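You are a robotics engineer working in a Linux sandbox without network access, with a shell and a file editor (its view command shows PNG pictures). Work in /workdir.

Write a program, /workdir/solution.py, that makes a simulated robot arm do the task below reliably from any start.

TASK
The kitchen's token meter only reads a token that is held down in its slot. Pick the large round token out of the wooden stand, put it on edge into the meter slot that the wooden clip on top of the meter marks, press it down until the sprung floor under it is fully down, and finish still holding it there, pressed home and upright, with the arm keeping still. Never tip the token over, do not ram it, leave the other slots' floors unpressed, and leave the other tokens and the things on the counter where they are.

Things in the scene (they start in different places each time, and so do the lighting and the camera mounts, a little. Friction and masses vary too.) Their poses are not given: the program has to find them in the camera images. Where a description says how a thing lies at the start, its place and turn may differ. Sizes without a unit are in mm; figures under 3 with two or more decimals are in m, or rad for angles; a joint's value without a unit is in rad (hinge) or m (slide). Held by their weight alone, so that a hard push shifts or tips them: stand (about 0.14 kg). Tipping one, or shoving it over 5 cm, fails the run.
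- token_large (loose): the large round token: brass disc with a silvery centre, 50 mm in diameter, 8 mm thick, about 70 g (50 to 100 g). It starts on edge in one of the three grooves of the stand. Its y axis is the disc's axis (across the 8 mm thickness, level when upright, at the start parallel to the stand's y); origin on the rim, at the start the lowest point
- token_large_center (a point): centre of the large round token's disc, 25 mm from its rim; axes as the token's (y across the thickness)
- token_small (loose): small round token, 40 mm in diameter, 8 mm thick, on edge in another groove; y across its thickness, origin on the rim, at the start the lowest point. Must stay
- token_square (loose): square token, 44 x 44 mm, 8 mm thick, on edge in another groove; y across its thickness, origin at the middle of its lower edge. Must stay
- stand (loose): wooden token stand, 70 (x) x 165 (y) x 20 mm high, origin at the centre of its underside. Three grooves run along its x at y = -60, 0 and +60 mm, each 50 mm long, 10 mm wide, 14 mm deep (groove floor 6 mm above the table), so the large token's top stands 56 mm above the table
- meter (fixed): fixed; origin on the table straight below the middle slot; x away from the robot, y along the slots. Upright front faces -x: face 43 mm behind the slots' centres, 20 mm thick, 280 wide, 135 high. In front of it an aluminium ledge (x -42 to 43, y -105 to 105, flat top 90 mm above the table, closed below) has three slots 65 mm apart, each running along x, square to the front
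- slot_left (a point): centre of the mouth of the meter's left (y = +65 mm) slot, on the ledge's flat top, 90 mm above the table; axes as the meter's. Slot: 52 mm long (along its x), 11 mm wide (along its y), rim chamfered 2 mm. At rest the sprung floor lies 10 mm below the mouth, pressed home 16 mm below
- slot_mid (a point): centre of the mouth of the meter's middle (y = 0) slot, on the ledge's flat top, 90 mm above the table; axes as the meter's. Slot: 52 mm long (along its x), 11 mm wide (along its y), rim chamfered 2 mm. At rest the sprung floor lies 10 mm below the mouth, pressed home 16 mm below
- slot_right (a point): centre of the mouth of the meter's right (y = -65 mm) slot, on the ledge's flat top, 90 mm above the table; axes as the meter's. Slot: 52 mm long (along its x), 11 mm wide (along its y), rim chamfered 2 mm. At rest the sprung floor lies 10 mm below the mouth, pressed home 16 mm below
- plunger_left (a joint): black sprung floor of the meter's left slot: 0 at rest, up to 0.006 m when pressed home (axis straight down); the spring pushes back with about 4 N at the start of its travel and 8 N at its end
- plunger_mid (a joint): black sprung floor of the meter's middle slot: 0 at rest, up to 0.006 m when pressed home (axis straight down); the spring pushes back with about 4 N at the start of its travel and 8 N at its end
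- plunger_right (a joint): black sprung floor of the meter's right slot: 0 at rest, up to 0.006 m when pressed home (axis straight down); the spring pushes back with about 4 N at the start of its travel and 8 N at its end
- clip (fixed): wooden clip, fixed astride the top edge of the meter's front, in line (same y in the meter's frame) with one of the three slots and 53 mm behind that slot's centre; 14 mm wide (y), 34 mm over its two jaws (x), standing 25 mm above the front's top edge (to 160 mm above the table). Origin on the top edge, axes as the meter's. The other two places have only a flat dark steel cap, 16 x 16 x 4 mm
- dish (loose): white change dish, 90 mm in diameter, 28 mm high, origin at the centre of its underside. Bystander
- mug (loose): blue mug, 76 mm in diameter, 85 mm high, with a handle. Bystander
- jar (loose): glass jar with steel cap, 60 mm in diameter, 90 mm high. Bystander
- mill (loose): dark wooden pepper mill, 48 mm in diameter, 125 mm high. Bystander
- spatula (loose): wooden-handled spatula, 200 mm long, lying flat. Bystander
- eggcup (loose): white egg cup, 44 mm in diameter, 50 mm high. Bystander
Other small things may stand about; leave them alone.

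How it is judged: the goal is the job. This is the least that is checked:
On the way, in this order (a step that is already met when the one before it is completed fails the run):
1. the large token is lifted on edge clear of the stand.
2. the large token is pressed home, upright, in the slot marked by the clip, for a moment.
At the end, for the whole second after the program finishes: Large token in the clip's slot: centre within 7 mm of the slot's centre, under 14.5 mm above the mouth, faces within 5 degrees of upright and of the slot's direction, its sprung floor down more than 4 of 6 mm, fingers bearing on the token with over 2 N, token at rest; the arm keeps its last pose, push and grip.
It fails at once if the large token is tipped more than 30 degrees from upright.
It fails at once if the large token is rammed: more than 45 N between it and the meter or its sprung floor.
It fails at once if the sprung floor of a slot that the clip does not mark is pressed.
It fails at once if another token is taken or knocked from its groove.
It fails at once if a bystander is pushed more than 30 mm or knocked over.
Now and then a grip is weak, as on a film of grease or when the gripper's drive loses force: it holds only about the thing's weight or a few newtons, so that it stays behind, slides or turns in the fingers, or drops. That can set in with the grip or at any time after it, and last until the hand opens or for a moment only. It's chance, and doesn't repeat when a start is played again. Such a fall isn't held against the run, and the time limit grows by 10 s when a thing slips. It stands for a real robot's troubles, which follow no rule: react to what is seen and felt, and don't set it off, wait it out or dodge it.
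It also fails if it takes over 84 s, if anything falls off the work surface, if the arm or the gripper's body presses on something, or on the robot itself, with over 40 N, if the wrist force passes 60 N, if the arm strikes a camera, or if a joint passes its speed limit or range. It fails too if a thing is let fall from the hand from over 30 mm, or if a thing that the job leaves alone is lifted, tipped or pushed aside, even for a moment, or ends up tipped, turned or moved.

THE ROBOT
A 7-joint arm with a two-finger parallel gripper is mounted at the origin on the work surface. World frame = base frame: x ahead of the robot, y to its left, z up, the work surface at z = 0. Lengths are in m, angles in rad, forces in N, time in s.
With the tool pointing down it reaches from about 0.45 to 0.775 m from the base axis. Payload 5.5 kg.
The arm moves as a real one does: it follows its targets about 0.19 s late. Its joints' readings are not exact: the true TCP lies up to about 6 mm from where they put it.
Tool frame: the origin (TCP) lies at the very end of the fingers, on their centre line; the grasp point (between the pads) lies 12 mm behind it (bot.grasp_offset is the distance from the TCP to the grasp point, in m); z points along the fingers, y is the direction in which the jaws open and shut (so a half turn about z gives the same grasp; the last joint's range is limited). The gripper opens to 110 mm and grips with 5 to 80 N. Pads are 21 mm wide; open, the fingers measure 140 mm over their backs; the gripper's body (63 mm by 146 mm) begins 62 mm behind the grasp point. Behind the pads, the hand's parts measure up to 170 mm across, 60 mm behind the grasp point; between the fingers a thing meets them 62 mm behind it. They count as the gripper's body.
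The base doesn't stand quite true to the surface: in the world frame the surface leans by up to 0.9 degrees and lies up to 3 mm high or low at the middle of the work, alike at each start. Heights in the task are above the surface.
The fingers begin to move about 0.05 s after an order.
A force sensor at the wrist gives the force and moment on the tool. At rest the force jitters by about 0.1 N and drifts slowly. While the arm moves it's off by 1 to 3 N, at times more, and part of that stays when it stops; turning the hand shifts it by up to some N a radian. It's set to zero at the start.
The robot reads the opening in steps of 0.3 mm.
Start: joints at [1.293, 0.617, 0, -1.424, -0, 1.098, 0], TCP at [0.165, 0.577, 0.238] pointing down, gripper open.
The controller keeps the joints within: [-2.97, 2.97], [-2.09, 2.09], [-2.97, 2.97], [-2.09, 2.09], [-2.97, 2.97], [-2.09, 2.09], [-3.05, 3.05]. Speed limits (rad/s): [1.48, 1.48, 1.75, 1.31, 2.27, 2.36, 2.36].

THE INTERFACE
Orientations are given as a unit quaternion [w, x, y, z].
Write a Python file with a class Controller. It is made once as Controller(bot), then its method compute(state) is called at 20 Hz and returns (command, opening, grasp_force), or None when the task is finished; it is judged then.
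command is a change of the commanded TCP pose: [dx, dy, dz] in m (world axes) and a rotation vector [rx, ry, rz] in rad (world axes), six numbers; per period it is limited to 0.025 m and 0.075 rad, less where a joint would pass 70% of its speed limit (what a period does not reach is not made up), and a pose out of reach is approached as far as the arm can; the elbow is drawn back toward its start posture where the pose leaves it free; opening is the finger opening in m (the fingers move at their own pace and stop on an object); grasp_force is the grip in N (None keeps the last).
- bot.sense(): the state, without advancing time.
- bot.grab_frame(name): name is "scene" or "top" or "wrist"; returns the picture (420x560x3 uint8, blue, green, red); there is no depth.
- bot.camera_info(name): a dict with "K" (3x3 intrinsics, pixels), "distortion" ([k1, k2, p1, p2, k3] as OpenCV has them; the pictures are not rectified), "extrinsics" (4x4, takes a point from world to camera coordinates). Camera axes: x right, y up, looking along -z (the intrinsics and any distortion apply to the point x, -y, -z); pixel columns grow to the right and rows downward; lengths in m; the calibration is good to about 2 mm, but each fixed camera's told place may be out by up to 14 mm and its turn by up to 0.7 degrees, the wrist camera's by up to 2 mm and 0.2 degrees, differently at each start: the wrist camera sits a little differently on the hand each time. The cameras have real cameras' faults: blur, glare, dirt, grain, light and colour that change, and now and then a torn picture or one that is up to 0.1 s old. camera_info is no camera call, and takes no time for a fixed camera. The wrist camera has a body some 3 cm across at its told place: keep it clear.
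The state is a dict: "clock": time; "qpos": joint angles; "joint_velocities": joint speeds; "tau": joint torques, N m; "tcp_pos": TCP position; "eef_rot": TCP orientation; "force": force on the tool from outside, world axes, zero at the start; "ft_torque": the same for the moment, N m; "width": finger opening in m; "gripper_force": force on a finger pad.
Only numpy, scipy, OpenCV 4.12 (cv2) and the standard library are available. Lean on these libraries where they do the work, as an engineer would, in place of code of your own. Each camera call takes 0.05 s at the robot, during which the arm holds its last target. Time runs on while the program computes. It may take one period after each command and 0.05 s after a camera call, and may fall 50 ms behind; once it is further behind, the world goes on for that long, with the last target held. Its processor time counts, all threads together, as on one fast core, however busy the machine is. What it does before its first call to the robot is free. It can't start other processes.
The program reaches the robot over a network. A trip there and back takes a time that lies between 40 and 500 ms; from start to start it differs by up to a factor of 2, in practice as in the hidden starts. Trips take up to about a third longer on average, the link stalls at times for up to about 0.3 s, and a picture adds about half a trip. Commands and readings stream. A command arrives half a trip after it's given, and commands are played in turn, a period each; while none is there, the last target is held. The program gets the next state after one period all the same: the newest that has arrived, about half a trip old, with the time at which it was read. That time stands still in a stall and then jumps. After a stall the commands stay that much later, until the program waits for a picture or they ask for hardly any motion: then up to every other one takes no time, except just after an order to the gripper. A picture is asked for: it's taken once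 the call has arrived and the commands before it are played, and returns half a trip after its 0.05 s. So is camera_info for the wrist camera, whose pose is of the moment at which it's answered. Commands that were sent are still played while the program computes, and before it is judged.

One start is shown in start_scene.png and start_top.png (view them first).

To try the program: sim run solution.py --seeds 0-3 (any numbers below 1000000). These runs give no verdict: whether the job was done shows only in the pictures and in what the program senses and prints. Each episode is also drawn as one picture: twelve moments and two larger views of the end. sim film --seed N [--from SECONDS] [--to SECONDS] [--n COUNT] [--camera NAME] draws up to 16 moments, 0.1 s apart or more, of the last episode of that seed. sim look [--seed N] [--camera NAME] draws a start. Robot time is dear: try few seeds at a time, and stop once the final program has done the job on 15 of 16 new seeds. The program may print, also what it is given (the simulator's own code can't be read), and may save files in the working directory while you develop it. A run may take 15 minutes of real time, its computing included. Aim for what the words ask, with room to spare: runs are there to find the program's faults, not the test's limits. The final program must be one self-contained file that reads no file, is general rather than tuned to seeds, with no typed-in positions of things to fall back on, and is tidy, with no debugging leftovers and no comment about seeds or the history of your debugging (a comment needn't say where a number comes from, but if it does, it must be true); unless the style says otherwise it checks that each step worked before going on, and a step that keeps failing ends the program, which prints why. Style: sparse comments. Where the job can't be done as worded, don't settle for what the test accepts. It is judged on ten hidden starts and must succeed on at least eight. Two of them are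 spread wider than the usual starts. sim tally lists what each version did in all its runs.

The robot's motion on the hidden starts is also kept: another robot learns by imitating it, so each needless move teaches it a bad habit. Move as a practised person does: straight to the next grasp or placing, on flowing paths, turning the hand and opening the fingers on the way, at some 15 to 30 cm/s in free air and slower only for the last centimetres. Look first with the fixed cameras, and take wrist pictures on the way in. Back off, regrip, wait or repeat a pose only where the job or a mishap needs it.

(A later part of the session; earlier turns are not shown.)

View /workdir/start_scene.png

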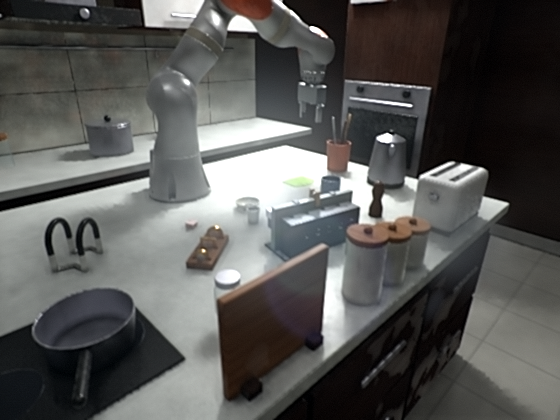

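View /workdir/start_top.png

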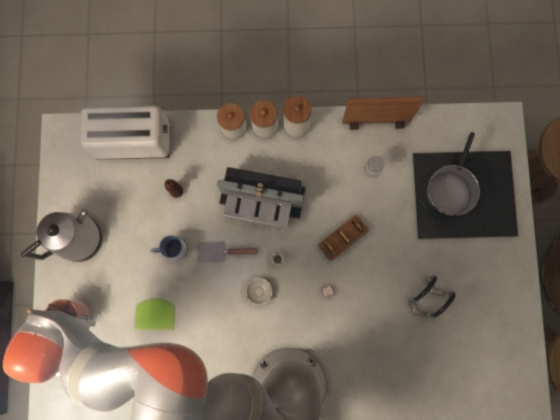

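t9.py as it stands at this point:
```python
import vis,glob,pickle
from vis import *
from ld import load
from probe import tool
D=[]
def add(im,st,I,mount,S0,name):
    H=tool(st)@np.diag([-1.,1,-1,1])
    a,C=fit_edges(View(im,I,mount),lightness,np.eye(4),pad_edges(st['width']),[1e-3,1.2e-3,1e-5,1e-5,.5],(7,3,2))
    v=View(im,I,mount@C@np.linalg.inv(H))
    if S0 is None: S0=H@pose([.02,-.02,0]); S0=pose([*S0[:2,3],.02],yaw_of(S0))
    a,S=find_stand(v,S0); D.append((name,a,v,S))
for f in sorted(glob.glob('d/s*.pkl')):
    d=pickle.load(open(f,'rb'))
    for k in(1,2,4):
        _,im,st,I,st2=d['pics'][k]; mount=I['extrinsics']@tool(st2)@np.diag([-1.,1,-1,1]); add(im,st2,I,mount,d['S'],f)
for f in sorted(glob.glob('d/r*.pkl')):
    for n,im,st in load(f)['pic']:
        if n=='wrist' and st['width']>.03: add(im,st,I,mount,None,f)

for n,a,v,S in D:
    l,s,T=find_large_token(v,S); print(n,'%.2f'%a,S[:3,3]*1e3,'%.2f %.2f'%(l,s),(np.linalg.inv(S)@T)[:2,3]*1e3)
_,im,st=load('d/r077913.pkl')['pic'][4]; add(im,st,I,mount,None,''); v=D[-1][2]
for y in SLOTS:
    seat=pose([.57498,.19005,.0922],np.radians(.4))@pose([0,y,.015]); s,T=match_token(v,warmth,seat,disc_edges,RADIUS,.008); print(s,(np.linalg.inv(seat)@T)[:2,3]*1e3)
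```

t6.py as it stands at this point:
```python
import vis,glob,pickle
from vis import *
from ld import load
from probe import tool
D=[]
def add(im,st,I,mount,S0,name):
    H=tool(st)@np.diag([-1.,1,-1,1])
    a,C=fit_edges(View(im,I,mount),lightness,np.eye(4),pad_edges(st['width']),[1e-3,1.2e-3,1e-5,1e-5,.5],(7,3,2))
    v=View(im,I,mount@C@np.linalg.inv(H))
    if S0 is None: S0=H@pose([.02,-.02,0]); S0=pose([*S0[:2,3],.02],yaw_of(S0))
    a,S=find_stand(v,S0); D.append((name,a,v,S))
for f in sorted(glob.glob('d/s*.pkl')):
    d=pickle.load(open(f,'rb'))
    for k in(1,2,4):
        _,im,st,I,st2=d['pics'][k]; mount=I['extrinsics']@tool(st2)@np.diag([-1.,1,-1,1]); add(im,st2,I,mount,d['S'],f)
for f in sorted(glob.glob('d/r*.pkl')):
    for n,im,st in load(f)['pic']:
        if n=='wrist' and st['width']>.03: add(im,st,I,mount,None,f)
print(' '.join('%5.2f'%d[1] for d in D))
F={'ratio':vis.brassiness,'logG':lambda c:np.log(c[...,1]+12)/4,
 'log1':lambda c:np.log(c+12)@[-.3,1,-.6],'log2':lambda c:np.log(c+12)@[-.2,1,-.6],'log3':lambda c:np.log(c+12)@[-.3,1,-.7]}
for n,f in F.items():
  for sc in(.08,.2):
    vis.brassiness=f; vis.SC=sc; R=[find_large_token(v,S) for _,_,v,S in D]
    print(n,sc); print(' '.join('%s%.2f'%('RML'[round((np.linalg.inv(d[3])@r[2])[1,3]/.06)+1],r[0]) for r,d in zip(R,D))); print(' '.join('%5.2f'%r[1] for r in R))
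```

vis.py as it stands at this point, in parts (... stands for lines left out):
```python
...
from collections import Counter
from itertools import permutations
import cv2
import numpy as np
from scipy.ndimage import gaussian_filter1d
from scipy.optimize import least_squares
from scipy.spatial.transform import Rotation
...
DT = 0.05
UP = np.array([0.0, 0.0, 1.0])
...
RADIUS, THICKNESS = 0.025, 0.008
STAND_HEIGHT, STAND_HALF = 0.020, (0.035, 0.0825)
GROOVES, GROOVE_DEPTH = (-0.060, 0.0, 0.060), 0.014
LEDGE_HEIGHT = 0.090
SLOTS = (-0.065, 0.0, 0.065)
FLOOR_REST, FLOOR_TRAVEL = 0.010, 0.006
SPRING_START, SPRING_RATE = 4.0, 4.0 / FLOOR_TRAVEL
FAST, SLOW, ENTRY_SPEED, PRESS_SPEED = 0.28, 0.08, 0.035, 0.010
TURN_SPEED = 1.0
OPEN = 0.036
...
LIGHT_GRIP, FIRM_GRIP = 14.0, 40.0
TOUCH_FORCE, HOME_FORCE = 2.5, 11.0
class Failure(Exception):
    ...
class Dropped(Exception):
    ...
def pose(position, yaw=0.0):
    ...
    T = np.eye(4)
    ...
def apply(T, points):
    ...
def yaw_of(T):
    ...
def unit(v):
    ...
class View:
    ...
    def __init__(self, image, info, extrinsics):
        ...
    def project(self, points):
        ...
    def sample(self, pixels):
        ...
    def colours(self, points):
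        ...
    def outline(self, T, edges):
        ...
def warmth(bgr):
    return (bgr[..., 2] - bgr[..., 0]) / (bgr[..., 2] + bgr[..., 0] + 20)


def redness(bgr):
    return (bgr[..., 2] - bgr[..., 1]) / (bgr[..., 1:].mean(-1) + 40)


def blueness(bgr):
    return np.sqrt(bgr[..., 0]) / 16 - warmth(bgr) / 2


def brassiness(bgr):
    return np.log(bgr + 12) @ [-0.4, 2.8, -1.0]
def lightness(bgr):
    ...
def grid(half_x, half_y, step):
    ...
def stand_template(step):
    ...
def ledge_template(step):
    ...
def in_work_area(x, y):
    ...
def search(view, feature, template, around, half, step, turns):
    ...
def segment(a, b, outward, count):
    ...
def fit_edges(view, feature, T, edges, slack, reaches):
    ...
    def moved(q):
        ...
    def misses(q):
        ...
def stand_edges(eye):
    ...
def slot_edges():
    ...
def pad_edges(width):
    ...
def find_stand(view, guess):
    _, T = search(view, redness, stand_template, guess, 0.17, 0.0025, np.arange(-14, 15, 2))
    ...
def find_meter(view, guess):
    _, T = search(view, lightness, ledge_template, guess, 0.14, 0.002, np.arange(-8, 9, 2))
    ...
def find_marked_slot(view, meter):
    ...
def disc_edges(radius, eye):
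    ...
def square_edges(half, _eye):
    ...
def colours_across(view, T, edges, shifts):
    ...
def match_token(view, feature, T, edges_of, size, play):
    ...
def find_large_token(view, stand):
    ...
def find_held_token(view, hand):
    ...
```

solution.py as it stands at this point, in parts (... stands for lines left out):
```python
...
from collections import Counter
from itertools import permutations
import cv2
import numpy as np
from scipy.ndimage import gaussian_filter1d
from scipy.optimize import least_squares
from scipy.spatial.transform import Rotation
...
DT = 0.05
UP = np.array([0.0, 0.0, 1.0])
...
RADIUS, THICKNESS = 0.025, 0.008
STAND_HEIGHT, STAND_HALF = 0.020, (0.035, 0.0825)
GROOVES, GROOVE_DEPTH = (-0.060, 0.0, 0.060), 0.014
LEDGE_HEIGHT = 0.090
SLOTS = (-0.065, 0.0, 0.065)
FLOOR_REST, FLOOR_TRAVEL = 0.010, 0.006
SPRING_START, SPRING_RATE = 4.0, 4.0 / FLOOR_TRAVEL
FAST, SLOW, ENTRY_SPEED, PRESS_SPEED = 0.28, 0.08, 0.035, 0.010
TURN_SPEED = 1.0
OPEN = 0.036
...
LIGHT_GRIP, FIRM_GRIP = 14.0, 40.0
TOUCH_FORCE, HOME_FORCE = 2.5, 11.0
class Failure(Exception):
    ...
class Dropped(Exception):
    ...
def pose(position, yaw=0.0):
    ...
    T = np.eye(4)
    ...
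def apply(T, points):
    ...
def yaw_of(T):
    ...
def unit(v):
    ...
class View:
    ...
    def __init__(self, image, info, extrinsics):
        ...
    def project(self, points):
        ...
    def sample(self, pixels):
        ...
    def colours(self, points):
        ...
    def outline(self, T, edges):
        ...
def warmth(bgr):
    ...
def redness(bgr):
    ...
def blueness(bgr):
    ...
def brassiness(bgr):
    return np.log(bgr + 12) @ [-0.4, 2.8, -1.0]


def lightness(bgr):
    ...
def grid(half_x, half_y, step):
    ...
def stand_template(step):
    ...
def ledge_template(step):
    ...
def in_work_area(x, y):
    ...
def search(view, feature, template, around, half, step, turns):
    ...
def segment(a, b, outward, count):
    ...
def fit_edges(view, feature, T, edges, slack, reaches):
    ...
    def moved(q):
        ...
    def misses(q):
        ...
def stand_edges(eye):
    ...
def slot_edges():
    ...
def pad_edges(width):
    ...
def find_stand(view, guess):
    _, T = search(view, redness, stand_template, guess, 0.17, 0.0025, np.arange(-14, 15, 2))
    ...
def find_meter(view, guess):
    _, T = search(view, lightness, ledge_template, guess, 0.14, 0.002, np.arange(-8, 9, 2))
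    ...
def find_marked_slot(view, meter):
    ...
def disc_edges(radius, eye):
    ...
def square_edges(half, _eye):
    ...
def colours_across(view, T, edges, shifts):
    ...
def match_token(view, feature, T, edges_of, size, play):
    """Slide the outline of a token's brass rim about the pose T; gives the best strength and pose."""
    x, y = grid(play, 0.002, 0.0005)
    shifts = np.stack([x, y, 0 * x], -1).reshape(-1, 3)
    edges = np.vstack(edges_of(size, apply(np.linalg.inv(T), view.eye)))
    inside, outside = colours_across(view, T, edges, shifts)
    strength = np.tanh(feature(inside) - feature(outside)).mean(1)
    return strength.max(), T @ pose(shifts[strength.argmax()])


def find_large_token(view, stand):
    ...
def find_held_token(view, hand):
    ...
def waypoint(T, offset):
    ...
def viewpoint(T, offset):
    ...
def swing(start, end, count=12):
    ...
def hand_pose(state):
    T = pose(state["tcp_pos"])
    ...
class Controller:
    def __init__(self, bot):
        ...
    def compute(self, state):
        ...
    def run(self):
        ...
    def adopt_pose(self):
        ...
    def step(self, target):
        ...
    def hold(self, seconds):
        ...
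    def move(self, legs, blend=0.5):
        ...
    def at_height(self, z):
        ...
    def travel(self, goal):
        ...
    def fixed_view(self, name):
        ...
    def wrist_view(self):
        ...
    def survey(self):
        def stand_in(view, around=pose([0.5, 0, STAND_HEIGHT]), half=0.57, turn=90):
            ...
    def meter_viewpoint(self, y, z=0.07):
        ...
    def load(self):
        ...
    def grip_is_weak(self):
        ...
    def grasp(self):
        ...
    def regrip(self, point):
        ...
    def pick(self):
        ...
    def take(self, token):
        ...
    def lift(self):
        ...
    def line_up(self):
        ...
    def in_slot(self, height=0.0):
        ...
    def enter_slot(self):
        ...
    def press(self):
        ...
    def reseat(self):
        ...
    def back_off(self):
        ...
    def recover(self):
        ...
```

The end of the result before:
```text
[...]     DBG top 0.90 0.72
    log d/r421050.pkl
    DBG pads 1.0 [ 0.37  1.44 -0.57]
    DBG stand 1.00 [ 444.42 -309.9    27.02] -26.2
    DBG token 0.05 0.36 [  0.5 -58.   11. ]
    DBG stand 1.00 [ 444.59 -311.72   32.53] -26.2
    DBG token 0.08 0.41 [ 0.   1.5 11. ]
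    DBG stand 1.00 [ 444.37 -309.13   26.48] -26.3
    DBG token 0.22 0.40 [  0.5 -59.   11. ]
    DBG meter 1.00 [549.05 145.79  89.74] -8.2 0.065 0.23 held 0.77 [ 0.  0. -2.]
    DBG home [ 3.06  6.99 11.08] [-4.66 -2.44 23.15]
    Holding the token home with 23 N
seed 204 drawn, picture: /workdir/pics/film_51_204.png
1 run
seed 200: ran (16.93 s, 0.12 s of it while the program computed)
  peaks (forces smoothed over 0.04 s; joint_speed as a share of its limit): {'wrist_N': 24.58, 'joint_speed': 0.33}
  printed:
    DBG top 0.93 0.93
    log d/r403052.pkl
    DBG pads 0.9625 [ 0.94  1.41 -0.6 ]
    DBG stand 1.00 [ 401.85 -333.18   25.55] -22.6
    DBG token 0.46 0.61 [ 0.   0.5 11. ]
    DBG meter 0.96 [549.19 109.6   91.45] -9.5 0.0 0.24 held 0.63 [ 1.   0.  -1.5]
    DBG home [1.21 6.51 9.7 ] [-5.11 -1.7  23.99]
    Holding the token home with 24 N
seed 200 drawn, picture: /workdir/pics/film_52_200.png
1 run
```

```bash
cd /workdir; cat > t11.py <<'E'
exec(open('t6.py').read().split("print(' '.join")[0])
ims=[]
for n,a,v,S in D:
    if '421050' in n:
        Z=cv2.resize(v.image.astype(np.uint8),None,fx=3,fy=3,interpolation=2); Y=Z.copy()
        for p in v.project(apply(S,stand_edges(apply(np.linalg.inv(S),v.eye))[:,0])): cv2.circle(Z,tuple(((p+.5)*3-.5).round().astype(int)),1,(0,255,0),-1)
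        c=(v.project(S[:3,3])*3).astype(int); ims.append(np.vstack([W[c[1]-180:c[1]+180,c[0]-370:c[0]+370] for W in(Y,Z)]))
        for e,size,play in((disc_edges,.025,.003),(disc_edges,.02,.006),(square_edges,.022,.003)):
            print([round(match_token(v,brassiness,S@pose([0,y,size-.014]),e,size,play)[0].item(),2) for y in GROOVES[::-1]])
cv2.imwrite('m0.png',np.hstack(ims))
E
python3 t11.py
```

View /workdir/m0.png

```text
[0.23, 0.4, 0.37]
[0.3, 0.56, 0.38]
[0.4, 0.68, 0.28]
[0.2, 0.69, 0.42]
[0.37, 0.8, 0.5]
[0.4, 0.97, 0.48]
[0.25, 0.36, 0.39]
[0.45, 0.43, 0.34]
[0.45, 0.94, 0.37]
```

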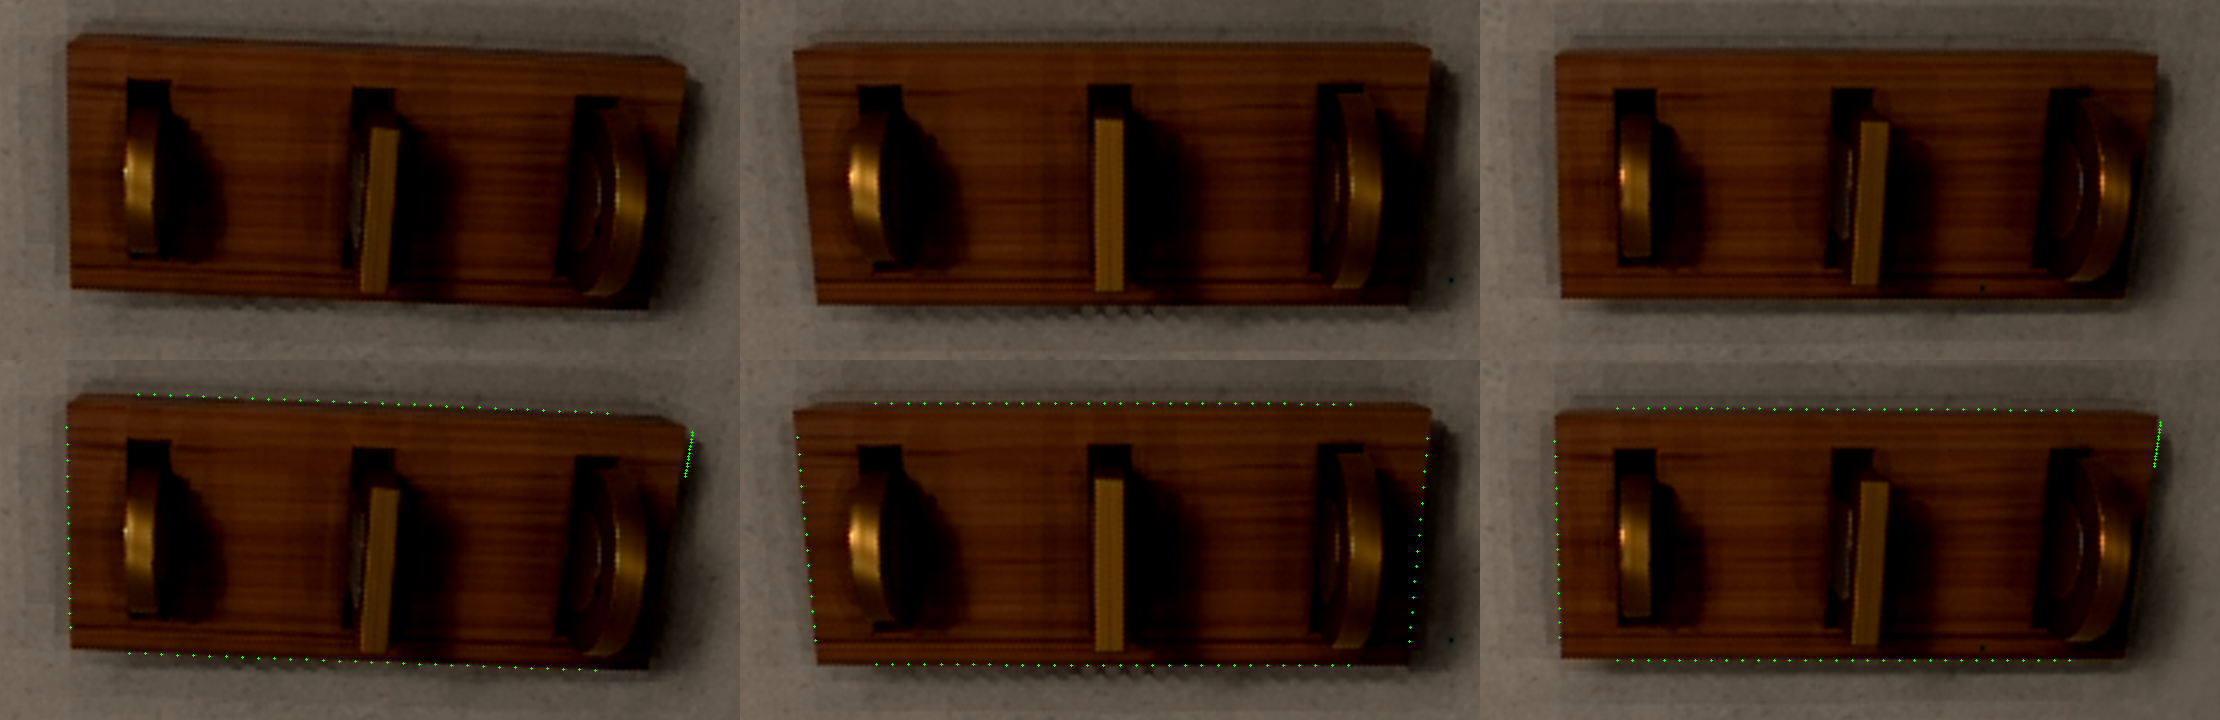

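```bash
cd /workdir; cat > t12.py <<'E'
exec(open('t6.py').read().split("print(' '.join")[0])
D=[d for d in D if d[1]>.8 and d[0][2]=='r']
rng=np.random.default_rng(0)
F={'old':vis.blueness}
for k in(.5,.7,.85,1): F[k]=lambda c,k=k:(np.sqrt(c[...,0]+8)-k*np.sqrt(c[...,2]+8))/12
print([d[0][3:9] for d in D])
for n,f in F.items():
    vis.blueness=f; R=[]
    for _,_,v,S in D:
        r=[find_stand(v,pose([*(S[:2,3]+rng.normal(0,.005,2)),z],yaw_of(S)+rng.normal(0,.03))) for z in(.02,.024,.028)]
        R.append([min(a for a,_ in r),np.mean([T[2,3] for _,T in r])*1e3,np.ptp([T[2,3] for _,T in r])*1e3])
    R=np.array(R); print(n,'agree',R[:,0].min(),'z',R[:,1].mean(),R[:,1].std(),'ptp',R[:,2].mean(),R[:,2].max()); print(' '.join('%.1f'%z for z in R[:,1]))
E
python3 t12.py
```

```text
['000408', '054559', '077913', '077913', '081134', '081134', '212925', '239384', '273929', '281234', '288969', '315846', '400591', '403052', '410752', '421050', '421050', '421050', '464503', '486306', '536380', '536380', '556981', '599910', '630632', '683280', '789589', '803396', '803396', '803396', '803396', '823532', '824153', '839304', '883914', '992009']
old agree 0.7954545454545454 z 26.021677020070133 1.9601046811382492 ptp 0.6963403442876852 9.208523001980321
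30.3 28.0 27.5 26.2 25.7 24.7 24.0 26.8 22.5 25.7 22.0 26.2 30.3 25.0 27.0 26.4 28.9 25.5 24.4 28.1 25.0 23.6 26.3 23.5 24.4 24.1 26.2 27.9 27.5 28.0 27.5 26.1 25.3 25.6 27.4 23.2
0.5 agree 0.7386363636363636 z 25.757381018581867 1.7980507434881203 ptp 0.38475567503616304 3.477455938919901
30.4 26.7 28.3 26.6 26.2 24.9 23.8 25.2 22.6 26.3 22.1 26.2 27.9 25.1 26.5 23.8 23.4 25.1 24.6 27.7 24.8 23.5 26.3 23.7 24.5 24.2 26.3 28.0 27.6 28.2 27.6 25.9 25.6 25.7 27.5 24.4
0.7 agree 0.8977272727272727 z 25.668230986388213 1.6047767950677065 ptp 0.24538058607222307 0.8063499044646538
25.8 26.8 28.3 26.5 26.3 24.9 24.2 24.7 22.8 26.5 22.2 26.3 27.3 25.0 27.2 23.8 23.1 24.8 24.4 27.6 25.0 23.4 26.9 23.7 24.4 24.7 26.2 27.8 27.6 28.1 27.6 26.2 25.8 25.7 27.4 24.7
0.85 agree 0.8977272727272727 z 25.578991961958778 1.8647472030420398 ptp 0.782891728209425 20.437298674795876
25.8 26.9 28.3 19.7 26.3 24.9 24.7 25.6 23.1 26.2 22.3 26.8 27.8 24.9 27.7 23.8 23.1 24.6 24.4 27.4 25.2 23.4 27.2 23.7 24.2 25.4 26.2 27.7 27.5 28.1 27.5 26.3 25.8 25.7 27.4 25.4
1 agree 0.8977272727272727 z 25.495584998964908 1.7794651540351998 ptp 0.7823451385506911 21.224823501821422
25.5 26.9 26.9 19.6 26.4 24.8 25.4 25.8 23.6 25.8 22.2 26.8 27.7 24.5 27.3 23.7 23.3 24.3 24.2 27.3 25.6 23.3 27.0 23.5 24.1 26.1 26.1 27.4 27.3 28.1 27.4 26.4 25.7 25.6 27.3 25.2
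```

```bash
cd /workdir; sed -i 's|    return np.sqrt(bgr\[..., 0\]) / 16 - warmth(bgr) / 2|    return np.sqrt(bgr + 8) @ [1.0, 0.0, -0.7] / 12|' vis.py; grep -A1 'def blueness' vis.py
cat > t13.py <<'E'
exec(open('t6.py').read().split("print(' '.join")[0])
import copy
D=[d for d in D if d[1]>.8 and d[0][2]=='r']
rng=np.random.default_rng(0)
K=((disc_edges,.025,.003),(disc_edges,.02,.006),(square_edges,.022,.003))
def steps(v,S):
    o={}
    for k,(e,size,play) in enumerate(K):
        for j,g in enumerate(GROOVES):
            T=S@pose([0,g,size-.014]); x,y=grid(play,.003,.0005)
            i,u=colours_across(v,T,np.vstack(e(size,apply(np.linalg.inv(T),v.eye))),np.stack([x,y,0*x],-1).reshape(-1,3)); o[k,j]=(brassiness(i),brassiness(u))
    return o
def mean(i,u,k): return np.tanh(i-u).mean(1).max()
def parts(i,u): t=np.tanh(i-u); return t[:,:32].mean(1),t[:,32:42].mean(1),t[:,42:].mean(1)
def mn(i,u,k): s,a,b=parts(i,u); return (.5*s+.5*np.minimum(a,b)).max()
def geo(i,u,k): s,a,b=parts(i,u); return (np.prod(np.clip([s,a,b],.02,1),0)**(1/3)).max()
def flat(f,w):
    def g(i,u,k):
        if k<2: return f(i,u,k)
        b=np.tanh(i-u).mean(1).argmax(); return f(i,u,k)-w*i[b,:32].reshape(2,16).mean(0).std()
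    return g
M={'mean':mean,'min':mn,'geo':geo,'mean+f':flat(mean,.5),'min+f':flat(mn,.5),'min+f1':flat(mn,1),'geo+f':flat(geo,.5)}
def lead(o,f,true=None):
    m={k:f(*x,k[0]) for k,x in o.items()}
    t=[max(sum(m[k] for k in enumerate(p)) for p in permutations(range(3)) if p[0]==j) for j in range(3)]
    if true is None: return int(np.argmax(t))
    return t[true]-max(np.delete(t,true))
R={n:[] for n in M}
for name,a,v,S in D:
    o=steps(v,S); true=0 if '421050' in name else lead(o,mean); cases=[o]
    for e in(-.012,.012):
        P=S.copy(); P[:3,3]+=(v.eye-S[:3,3])*e+np.r_[rng.normal(0,.0006,2),0]
        w=copy.copy(v); w.image=np.clip(cv2.GaussianBlur(v.image,(0,0),.7)*(.5 if e<0 else 1.8)+rng.normal(0,2.5,v.image.shape),0,255).astype(np.float32); cases.append(steps(w,P))
    for n,f in M.items(): R[n].append([lead(c,f,true) for c in cases])
for n in M: r=np.array(R[n]); print(n,'median',np.median(r,0),'worst',np.sort(r,0)[:3].T.ravel())
E
python3 t13.py
```

```text
def blueness(bgr):
    return np.sqrt(bgr + 8) @ [1.0, 0.0, -0.7] / 12
mean median [0.38 0.33 0.4 ] worst [ 0.05  0.07  0.11  0.1   0.1   0.11 -0.11  0.06  0.18]
min median [0.43 0.31 0.4 ] worst [ 0.04  0.08  0.14 -0.04  0.04  0.05 -0.15 -0.11  0.15]
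geo median [0.46 0.39 0.48] worst [ 0.07  0.12  0.25 -0.12  0.02  0.05 -0.12 -0.1   0.19]
mean+f median [0.47 0.4  0.49] worst [ 0.05  0.07  0.11  0.1   0.11  0.12 -0.11 -0.01  0.18]
min+f median [0.56 0.39 0.55] worst [ 0.04  0.08  0.14 -0.04  0.04  0.05 -0.15 -0.11  0.22]
min+f1 median [0.61 0.47 0.63] worst [ 0.04  0.08  0.14 -0.04  0.04  0.05 -0.15 -0.11  0.22]
geo+f median [0.63 0.45 0.62] worst [ 0.07  0.12  0.25 -0.12  0.02  0.05 -0.12 -0.1   0.19]
```

```bash
cd /workdir; python3 - <<'E'
s=open('t13.py').read()
s=s.replace("M={'mean'",'''def ln(we,wf,pw=1):
    def g(i,u,k):
        t=np.tanh(i-u); w=np.ones(32) if k==2 else np.repeat(np.cos(np.linspace(-1.47,1.47,18)[1:-1]),2)**pw
        w=w/w.sum()*(1,.8,.95)[k]; sc=t[:,:32]@w+we*t[:,32:].mean(1); b=sc.argmax()
        return (sc[b]/(1+we)-(k==2)*wf*i[b,:32].reshape(2,16).mean(0).std())
    return g
M={'ln.6':ln(.6,.5),'ln.3':ln(.3,.5),'ln1':ln(1,.5),'u.6':ln(.6,.5,0),'u1':ln(1,.5,0),'mean\'''')
s=s.replace("np.sort(r,0)[:3].T.ravel())","np.sort(r,0)[:3].T.ravel(),[D[j][0][3:9] for j in np.argsort(r,0)[:2].T.ravel()])")
open('t13.py','w').write(s)
E
python3 t13.py; for f in 'np.log(c+12)@[-1.5,5,-3]' 'np.log(c+12)@[0,5,-3.5]' 'np.log(c+12)@[-.8,5.6,-2]' 'np.log(c+5)@[0,3.5,-1.5]'; do echo $f; sed "s/^import copy/import copy; brassiness=lambda c:$f/" t13.py > t14.py; python3 t14.py | egrep '^(ln.6|u.6|u1|mean\+f|geo\+f)'; done
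```

```text
ln.6 median [0.46 0.37 0.48] worst [ 0.05  0.05  0.12  0.06  0.09  0.11 -0.05 -0.01  0.22] ['421050', '421050', '081134', '421050', '421050', '421050']
ln.3 median [0.38 0.32 0.39] worst [ 0.05  0.06  0.13  0.06  0.07  0.08 -0.02  0.03  0.23] ['421050', '421050', '421050', '081134', '421050', '421050']
ln1 median [0.5  0.41 0.53] worst [ 0.05  0.08  0.11  0.06  0.11  0.11 -0.08 -0.02  0.21] ['421050', '421050', '081134', '421050', '421050', '421050']
u.6 median [0.47 0.39 0.5 ] worst [ 0.08  0.09  0.11  0.09  0.1   0.1  -0.06  0.02  0.2 ] ['421050', '421050', '421050', '081134', '421050', '421050']
u1 median [0.53 0.42 0.55] worst [ 0.08  0.1   0.12  0.08  0.1   0.1  -0.08  0.01  0.23] ['421050', '421050', '081134', '077913', '421050', '421050']
mean median [0.38 0.33 0.4 ] worst [ 0.05  0.07  0.11  0.1   0.1   0.11 -0.11  0.06  0.18] ['421050', '421050', '077913', '421050', '421050', '421050']
min median [0.43 0.31 0.4 ] worst [ 0.04  0.08  0.14 -0.04  0.04  0.05 -0.15 -0.11  0.15] ['077913', '421050', '077913', '421050', '421050', '421050']
geo median [0.46 0.39 0.48] worst [ 0.07  0.12  0.25 -0.12  0.02  0.05 -0.12 -0.1   0.19] ['421050', '077913', '077913', '421050', '421050', '421050']
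mean+f median [0.47 0.4  0.49] worst [ 0.05  0.07  0.11  0.1   0.11  0.12 -0.11 -0.01  0.18] ['421050', '421050', '077913', '421050', '421050', '421050']
min+f median [0.56 0.39 0.55] worst [ 0.04  0.08  0.14 -0.04  0.04  0.05 -0.15 -0.11  0.22] ['077913', '421050', '077913', '421050', '421050', '421050']
min+f1 median [0.61 0.47 0.63] worst [ 0.04  0.08  0.14 -0.04  0.04  0.05 -0.15 -0.11  0.22] ['077913', '421050', '077913', '421050', '421050', '421050']
geo+f median [0.63 0.45 0.62] worst [ 0.07  0.12  0.25 -0.12  0.02  0.05 -0.12 -0.1   0.19] ['421050', '077913', '077913', '421050', '421050', '421050']
np.log(c+12)@[-1.5,5,-3]
ln.6 median [0.29 0.24 0.31] worst [-0.1   0.04  0.11 -0.05 -0.    0.06 -0.19 -0.03  0.14] ['421050', '077913', '081134', '077913', '421050', '421050']
u.6 median [0.31 0.26 0.34] worst [-0.05  0.1   0.16 -0.03  0.05  0.06 -0.18  0.02  0.15] ['421050', '077913', '081134', '077913', '421050', '421050']
u1 median [0.33 0.26 0.37] worst [-0.05  0.02  0.13 -0.08 -0.03  0.01 -0.15  0.05  0.11] ['421050', '077913', '081134', '077913', '421050', '421050']
mean+f median [0.31 0.25 0.34] worst [-0.06  0.1   0.15 -0.01  0.04  0.05 -0.2   0.    0.15] ['421050', '077913', '081134', '281234', '421050', '421050']
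geo+f median [0.41 0.3  0.5 ] worst [-0.08 -0.03  0.2  -0.07 -0.05 -0.   -0.24  0.01  0.08] ['421050', '077913', '081134', '823532', '421050', '421050']
np.log(c+12)@[0,5,-3.5]
ln.6 median [0.39 0.31 0.43] worst [-0.04  0.01  0.05 -0.06 -0.05  0.01 -0.19 -0.15 -0.02] ['421050', '077913', '281234', '081134', '077913', '421050']
u.6 median [0.43 0.32 0.46] worst [-0.    0.    0.02 -0.04 -0.04 -0.02 -0.23 -0.11  0.02] ['077913', '421050', '081134', '281234', '077913', '421050']
u1 median [0.46 0.34 0.54] worst [-0.09 -0.    0.07 -0.13 -0.08 -0.08 -0.17 -0.06 -0.02] ['077913', '421050', '077913', '281234', '077913', '421050']
mean+f median [0.44 0.31 0.47] worst [-0.    0.01  0.02 -0.07 -0.03 -0.02 -0.25 -0.13 -0.  ] ['421050', '077913', '281234', '081134', '077913', '421050']
geo+f median [0.58 0.35 0.64] worst [-0.25 -0.08  0.21 -0.18 -0.14 -0.1  -0.19 -0.15 -0.04] ['077913', '421050', '823532', '077913', '077913', '421050']
np.log(c+12)@[-.8,5.6,-2]
ln.6 median [0.49 0.43 0.54] worst [ 0.01  0.04  0.17  0.06  0.09  0.11 -0.1  -0.05  0.27] ['421050', '421050', '081134', '421050', '421050', '421050']
u.6 median [0.52 0.48 0.59] worst [ 0.09  0.11  0.2   0.07  0.08  0.08 -0.1  -0.    0.29] ['421050', '421050', '077913', '081134', '421050', '421050']
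u1 median [0.57 0.51 0.64] worst [ 0.09  0.13  0.18  0.03  0.05  0.08 -0.12 -0.03  0.23] ['421050', '077913', '077913', '081134', '421050', '421050']
mean+f median [0.52 0.47 0.59] worst [ 0.05  0.08  0.18  0.06  0.09  0.11 -0.16 -0.04  0.26] ['421050', '421050', '077913', '421050', '421050', '421050']
geo+f median [0.7  0.56 0.75] worst [ 0.16  0.21  0.36 -0.21  0.03  0.05 -0.14 -0.12  0.25] ['421050', '077913', '077913', '421050', '421050', '421050']
np.log(c+5)@[0,3.5,-1.5]
ln.6 median [0.47 0.44 0.55] worst [ 0.05  0.1   0.24  0.07  0.09  0.11 -0.06 -0.05  0.27] ['421050', '421050', '077913', '081134', '421050', '421050']
u.6 median [0.5  0.46 0.6 ] worst [ 0.12  0.16  0.22  0.01  0.11  0.12 -0.04 -0.02  0.26] ['421050', '421050', '077913', '421050', '421050', '421050']
u1 median [0.56 0.53 0.65] worst [ 0.15  0.15  0.22 -0.03  0.08  0.08 -0.06 -0.05  0.26] ['077913', '421050', '077913', '077913', '421050', '421050']
mean+f median [0.51 0.46 0.59] worst [ 0.08  0.13  0.18  0.    0.11  0.12 -0.09 -0.05  0.25] ['421050', '421050', '077913', '421050', '421050', '421050']
geo+f median [0.7  0.58 0.77] worst [ 0.21  0.24  0.42 -0.31  0.06  0.08 -0.17 -0.1   0.29] ['421050', '077913', '077913', '077913', '421050', '421050']
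```

```bash
cd /workdir; python3 - <<'E'
s=open('vis.py').read()
s=s.replace("np.log(bgr + 12) @ [-0.4, 2.8, -1.0]","np.log(bgr + 5) @ [0.0, 3.5, -1.5]")
a=s.index("    x, y = grid(play"); b=s.index("    return strength.max(), T @")
s=s[:a]+'''    x, y = grid(play, 0.003, 0.0005)
    shifts = np.stack([x, y, 0 * x], -1).reshape(-1, 3)
    sides, ends = edges_of(size, apply(np.linalg.inv(T), view.eye))
    strength = 0
    for edges, weight in ((sides, 0.5 * size / RADIUS), (ends, 0.5)):
        inside, outside = colours_across(view, T, edges, shifts)
        strength = strength + weight * np.tanh(feature(inside) - feature(outside)).mean(1)
'''+s[b:]
open('vis.py','w').write(s)
E
python3 t9.py | tail -n +10; cat vis.py ctl.py dbg.py > test.py; cat vis.py ctl.py | grep -v '"DBG' > solution.py
```

```text
d/r000408.pkl 1.00 [ 456.73 -227.84   25.67] 0.47 0.58 [ -0.5 -59. ]
d/r054559.pkl 1.00 [ 553.22 -236.77   26.84] 0.53 0.50 [  1. -60.]
d/r077913.pkl 1.00 [ 353.56 -408.44   28.27] 0.37 0.75 [0. 0.]
d/r077913.pkl 0.95 [ 353.04 -408.89   26.52] 0.15 0.69 [-0.5  0.5]
d/r077913.pkl 0.41 [458.11 181.08   5.  ] 0.15 0.34 [  3. -63.]
d/r081134.pkl 1.00 [ 506.89 -225.38   26.28] 0.40 0.78 [  1.  -58.5]
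d/r081134.pkl 1.00 [ 507.21 -225.47   24.89] 0.55 0.89 [  0.5 -59. ]
d/r212925.pkl 1.00 [ 524.21 -221.42   23.79] 0.56 0.73 [ -0.5 -59.5]
d/r239384.pkl 1.00 [ 490.6  -227.83   24.3 ] 0.38 0.83 [  0.  -59.5]
d/r273929.pkl 1.00 [ 505.49 -201.46   22.68] 0.45 0.67 [ -0.5 -59.5]
d/r281234.pkl 0.98 [ 542.67 -241.97   26.48] 0.41 0.94 [0.5 1. ]
d/r288969.pkl 1.00 [ 416.79 -258.09   22.04] 0.57 0.88 [-0.5 61. ]
d/r315846.pkl 1.00 [ 441.16 -327.27   26.06] 0.19 0.97 [-0.5  1. ]
d/r400591.pkl 0.98 [ 559.5  -314.09   27.16] 0.83 0.97 [0. 0.]
d/r403052.pkl 1.00 [ 401.62 -333.06   24.95] 0.38 0.70 [0.  0.5]
d/r410752.pkl 1.00 [ 444.32 -278.21   27.05] 0.31 0.98 [0.5 0.5]
d/r421050.pkl 1.00 [ 443.56 -309.26   23.59] 0.22 0.41 [  0.5 -63. ]
d/r421050.pkl 0.90 [ 443.55 -308.97   22.96] 0.15 0.55 [  0.5 -60. ]
d/r421050.pkl 1.00 [ 443.64 -308.98   24.61] 0.23 0.42 [  0.5 -59.5]
d/r464503.pkl 1.00 [ 435.82 -328.78   24.43] 0.64 0.66 [  0.5 -59.5]
d/r486306.pkl 1.00 [ 392.85 -264.04   27.39] 0.63 0.85 [0.5 0. ]
d/r536380.pkl 1.00 [ 508.82 -262.59   24.79] 0.31 0.88 [ -0.5 -59. ]
d/r536380.pkl 1.00 [ 508.89 -262.48   23.45] 0.43 0.89 [ -0.5 -59. ]
d/r556981.pkl 1.00 [ 649.09 -249.67   26.84] 0.78 0.97 [ 0.5 59.5]
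d/r599910.pkl 1.00 [ 536.01 -182.04   23.56] 0.70 0.91 [-0.5 60.5]
d/r630632.pkl 1.00 [ 452.44 -210.94   24.18] 0.28 0.73 [ -0.5 -58.5]
d/r683280.pkl 1.00 [ 400.13 -220.57   24.78] 0.32 0.91 [-0.  60.5]
d/r789589.pkl 1.00 [ 460.06 -330.51   26.19] 0.43 0.86 [ 1. 60.]
d/r803396.pkl 1.00 [ 495.21 -332.39   27.8 ] 0.37 0.84 [0.5 1. ]
d/r803396.pkl 1.00 [ 495.18 -332.56   27.49] 0.43 0.81 [0.5 0.5]
d/r803396.pkl 1.00 [ 495.45 -332.32   28.17] 0.40 0.83 [0.5 0.5]
d/r803396.pkl 1.00 [ 495.2 -332.5   27.6] 0.41 0.78 [0.5 0.5]
d/r823532.pkl 1.00 [ 430.4  -160.85   26.29] 0.41 0.83 [  0.5 -59. ]
d/r824153.pkl 1.00 [ 449.83 -293.25   25.78] 0.30 0.92 [ 0. 60.]
d/r839304.pkl 1.00 [ 547.09 -298.15   25.66] 0.76 0.90 [ 0.5 59.5]
d/r883914.pkl 1.00 [ 545.5  -339.15   27.39] 0.44 0.72 [  0.5 -59. ]
d/r992009.pkl 1.00 [ 420.66 -291.82   24.54] 0.36 0.63 [0. 1.]
0.07537215 [2.5 3. ]
0.31301028 [0.5 1. ]
0.034902845 [-7.  3.]
```

```bash
cd /workdir; python3 - <<'E'
s=open('vis.py').read()
s=s.replace('''    return strength.max(), T @ pose(shifts[strength.argmax()])
''','''    # The rim may lean further, but an upright token has only a millimetre of play to each side.
    x, y, _ = shifts[strength.argmax()]
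    return strength.max(), T @ pose([x, np.clip(y, -0.001, 0.001), 0])
''')
open('vis.py','w').write(s)
E
python3 t9.py | tail -5; cat vis.py ctl.py dbg.py > test.py; cat vis.py ctl.py | grep -v '"DBG' > solution.py; sim run solution.py --seeds 300-305
```

```text
d/r883914.pkl 1.00 [ 545.5  -339.15   27.39] 0.44 0.72 [  0.5 -59. ]
d/r992009.pkl 1.00 [ 420.66 -291.82   24.54] 0.36 0.63 [0. 1.]
0.07537215 [2.5 1. ]
0.31301028 [0.5 1. ]
0.034902845 [-7.  1.]
seed 300: ran (16.67 s, 0.07 s of it while the program computed)
  peaks (forces smoothed over 0.04 s; joint_speed as a share of its limit): {'wrist_N': 16.11, 'joint_speed': 0.35}
  printed:
    Holding the token home with 16 N
seed 301: ran (18.19 s, 0.07 s of it while the program computed)
  peaks (forces smoothed over 0.04 s; joint_speed as a share of its limit): {'wrist_N': 26.17, 'joint_speed': 0.35}
  printed:
    The grip gave way; taking a new hold
    Holding the token home with 26 N
seed 302: ran (16.91 s, 0.06 s of it while the program computed)
  peaks (forces smoothed over 0.04 s; joint_speed as a share of its limit): {'wrist_N': 25.34, 'joint_speed': 0.33}
  printed:
    Holding the token home with 25 N
seed 303: ran (17.4 s, 0.06 s of it while the program computed)
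  peaks (forces smoothed over 0.04 s; joint_speed as a share of its limit): {'wrist_N': 21.36, 'joint_speed': 0.62}
  printed:
    Holding the token home with 21 N
seed 304: ran (15.56 s, 0.07 s of it while the program computed)
  peaks (forces smoothed over 0.04 s; joint_speed as a share of its limit): {'wrist_N': 20.12, 'joint_speed': 0.32}
  printed:
    Holding the token home with 20 N
seed 305: ran (18.17 s, 0.07 s of it while the program computed)
  peaks (forces smoothed over 0.04 s; joint_speed as a share of its limit): {'wrist_N': 23.39, 'joint_speed': 0.64}
  printed:
    Holding the token home with 17 N
seed 300 drawn, picture: /workdir/pics/film_58_300.png
seed 301 drawn, picture: /workdir/pics/film_58_301.png
seed 302 drawn, picture: /workdir/pics/film_58_302.png
seed 303 drawn, picture: /workdir/pics/film_58_303.png
seed 304 drawn, picture: /workdir/pics/film_58_304.png
seed 305 drawn, picture: /workdir/pics/film_58_305.png
6 run
```

```bash
cd /workdir; sim run solution.py --seeds 306-310 | grep -v drawn; sim run solution.py --seeds 311-315 | grep -v drawn; python3 -c "
import cv2,glob,numpy as np
t=[]
for s in range(300,316):
    im=cv2.imread(glob.glob('pics/film_*_%d.png'%s)[0]); a=cv2.resize(im[790:1070,160:520],(300,233)); b=cv2.resize(im[840:990,900:1060],(248,233),interpolation=2)
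    x=np.hstack([a,b]); cv2.putText(x,str(s),(4,20),0,.7,(0,255,255),2); t.append(x)
cv2.imwrite('m0.png',np.vstack([np.hstack(t[i:i+4]) for i in range(0,16,4)]))"
```

View /workdir/m0.png

View /workdir/pics/film_58_305.png

```text
seed 306: ran (16.18 s, 0.06 s of it while the program computed)
  peaks (forces smoothed over 0.04 s; joint_speed as a share of its limit): {'wrist_N': 19.31, 'joint_speed': 0.31}
  printed:
    Holding the token home with 19 N
seed 307: ran (22.16 s, 0.06 s of it while the program computed)
  peaks (forces smoothed over 0.04 s; joint_speed as a share of its limit): {'wrist_N': 18.93, 'joint_speed': 0.33}
  printed:
    The grip gave way; taking a new hold
    Holding the token home with 19 N
seed 308: ran (18.15 s, 0.06 s of it while the program computed)
  peaks (forces smoothed over 0.04 s; joint_speed as a share of its limit): {'wrist_N': 22.35, 'joint_speed': 0.33}
  printed:
    Holding the token home with 18 N
seed 309: ran (16.77 s, 0.07 s of it while the program computed)
  peaks (forces smoothed over 0.04 s; joint_speed as a share of its limit): {'wrist_N': 21.96, 'joint_speed': 0.34}
  printed:
    Holding the token home with 22 N
seed 310: ran (18.72 s, 0.06 s of it while the program computed)
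  peaks (forces smoothed over 0.04 s; joint_speed as a share of its limit): {'wrist_N': 24.72, 'joint_speed': 0.32}
  printed:
    Holding the token home with 13 N
5 run
seed 311: ran (17.88 s, 0.06 s of it while the program computed)
  peaks (forces smoothed over 0.04 s; joint_speed as a share of its limit): {'wrist_N': 23.52, 'joint_speed': 0.29}
  printed:
    Holding the token home with 20 N
seed 312: ran (17.32 s, 0.06 s of it while the program computed)
  peaks (forces smoothed over 0.04 s; joint_speed as a share of its limit): {'wrist_N': 25.91, 'joint_speed': 0.36}
  printed:
    Holding the token home with 23 N
seed 313: ran (17.76 s, 0.06 s of it while the program computed)
  peaks (forces smoothed over 0.04 s; joint_speed as a share of its limit): {'wrist_N': 21.64, 'joint_speed': 0.34}
  printed:
    Holding the token home with 18 N
seed 314: ran (15.73 s, 0.07 s of it while the program computed)
  peaks (forces smoothed over 0.04 s; joint_speed as a share of its limit): {'wrist_N': 21.2, 'joint_speed': 0.32}
  printed:
    Holding the token home with 22 N
seed 315: ran (19.27 s, 0.06 s of it while the program computed)
  peaks (forces smoothed over 0.04 s; joint_speed as a share of its limit): {'wrist_N': 19.88, 'joint_speed': 0.46}
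  printed:
    The grip gave way; taking a new hold
    Holding the token home with 19 N
5 run
```

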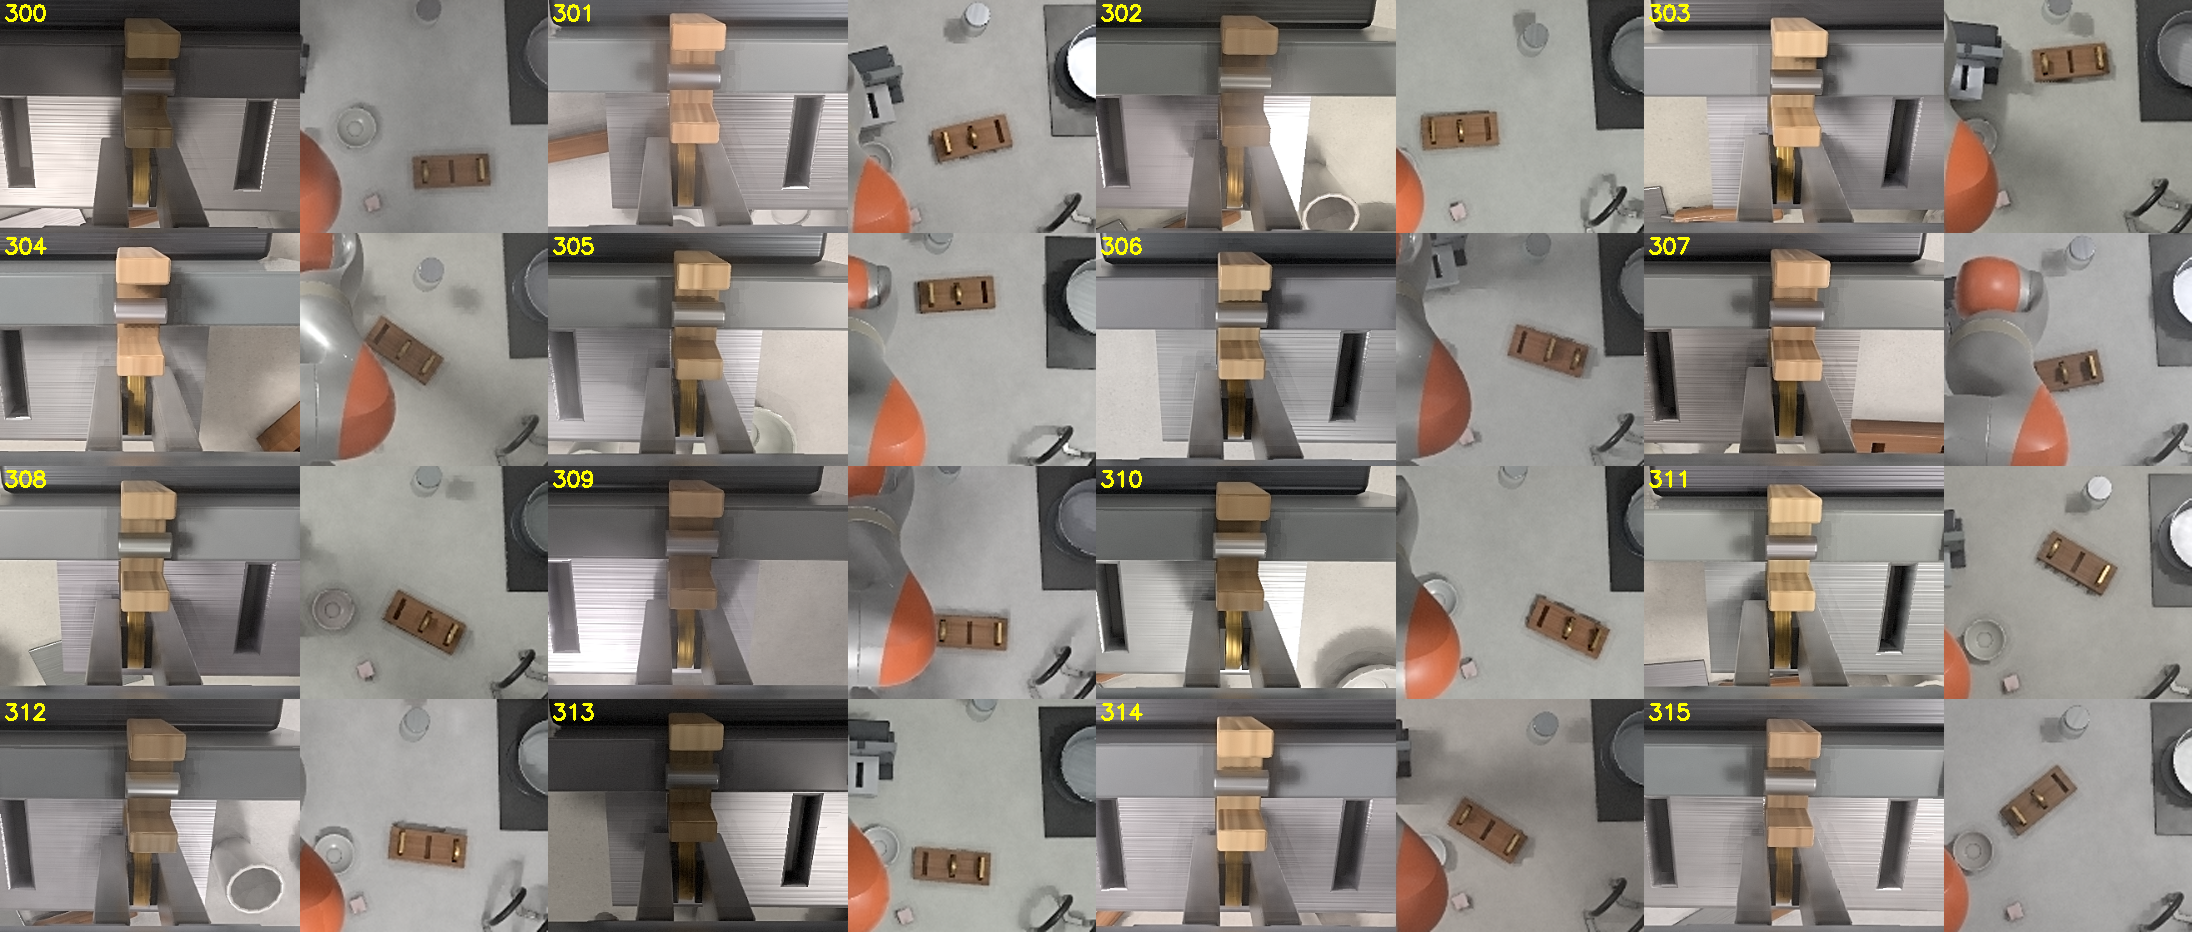

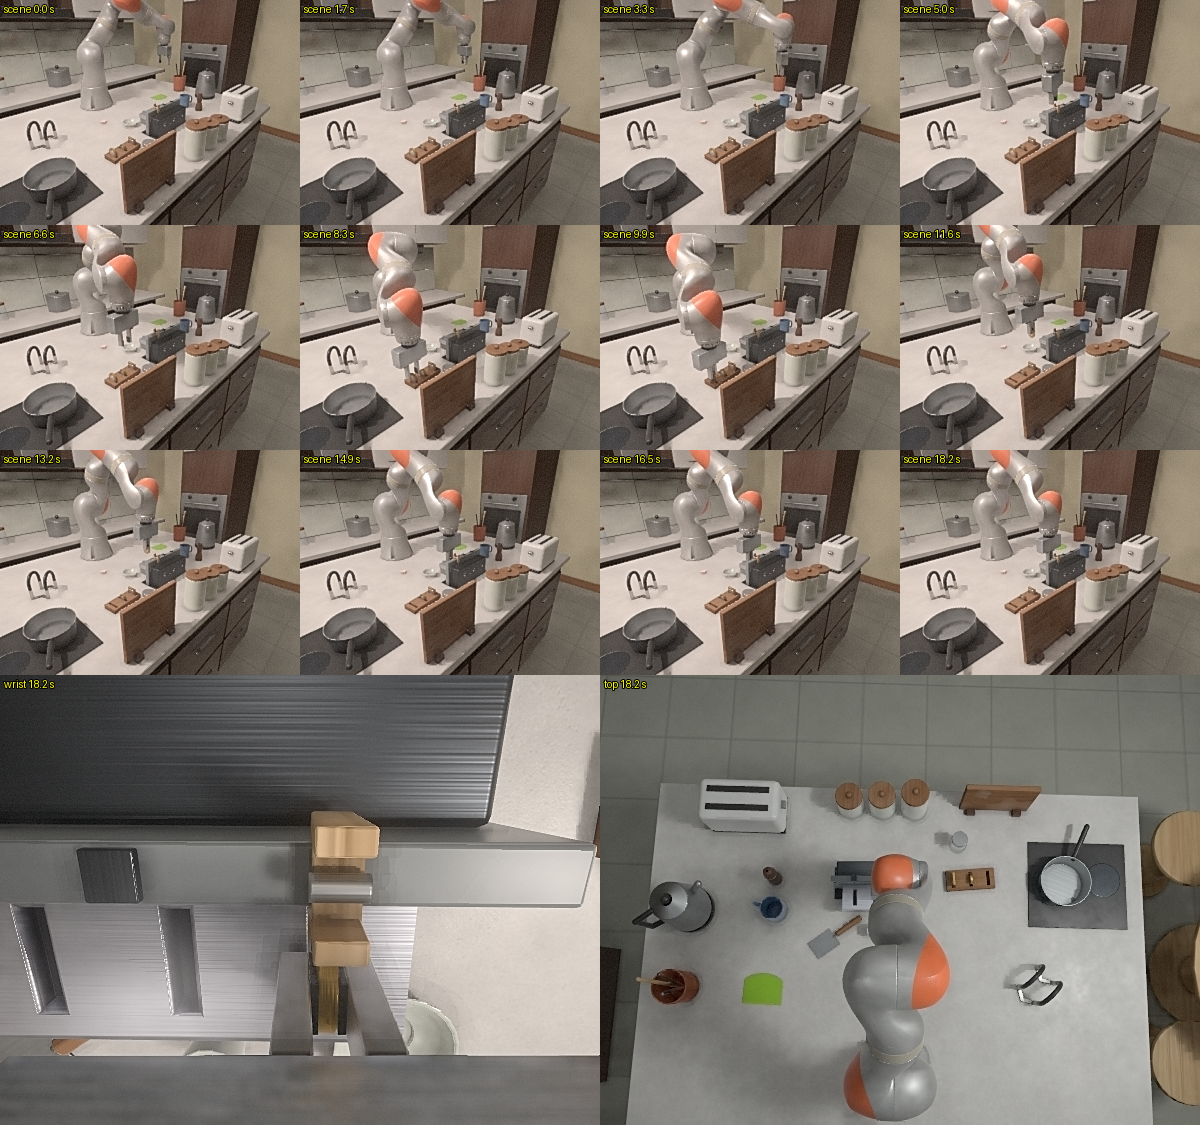

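```bash
cd /workdir; grep -nE 'DBG|seed|open\(|pickle' solution.py; awk 'length>120' solution.py; sim tally | tail -20; mkdir -p dev; mv t*.py f[ABC].py p2.py probe.py vis.py ctl.py dbg.py ld.py a.txt b.txt m?.png d L dev/; ls
```

```text
versions 1-4: 8 runs
version 5, test.py: 6 runs, on seeds 3-8; peak wrist force 21 N, highest fall 0 mm, largest shift of a thing to be left alone 2 mm
version 6, test.py: 8 runs, on seeds 9-16; peak wrist force 29 N, highest fall 0 mm, largest shift of a thing to be left alone 0 mm
version 7, tA.py: 1 runs, on seeds 39; peak wrist force 37 N, highest fall 3 mm, largest shift of a thing to be left alone 0 mm
version 8, tA2.py: 1 runs, on seeds 37; peak wrist force 29 N, highest fall 0 mm, largest shift of a thing to be left alone 0 mm
version 9, tB.py: 1 runs, on seeds 24; peak wrist force 18 N, highest fall 0 mm, largest shift of a thing to be left alone 0 mm
version 10, tC.py: 1 runs, on seeds 20; peak wrist force 21 N, highest fall 1 mm, largest shift of a thing to be left alone 0 mm
version 11, tA2.py: 1 runs, on seeds 37; peak wrist force 29 N, highest fall 0 mm, largest shift of a thing to be left alone 0 mm
version 12, test.py: 6 runs, on seeds 100-105; peak wrist force 32 N, highest fall 0 mm, largest shift of a thing to be left alone 2 mm
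version 13, solution.py: 8 runs, on seeds 200-207; peak wrist force 0 N, highest fall 0 mm, largest shift of a thing to be left alone 0 mm
version 14, solution.py: 9 runs, on seeds 200-208; peak wrist force 24 N, highest fall 0 mm, largest shift of a thing to be left alone 1 mm
version 15, test.py: 2 runs, on seeds 200,204; peak wrist force 25 N, highest fall 0 mm, largest shift of a thing to be left alone 0 mm
version 16, solution.py as it stands: 16 runs, on seeds 300-315; peak wrist force 26 N, highest fall 0 mm, largest shift of a thing to be left alone 1 mm
dev
pics
solution.py
start_scene.png
start_top.png
```

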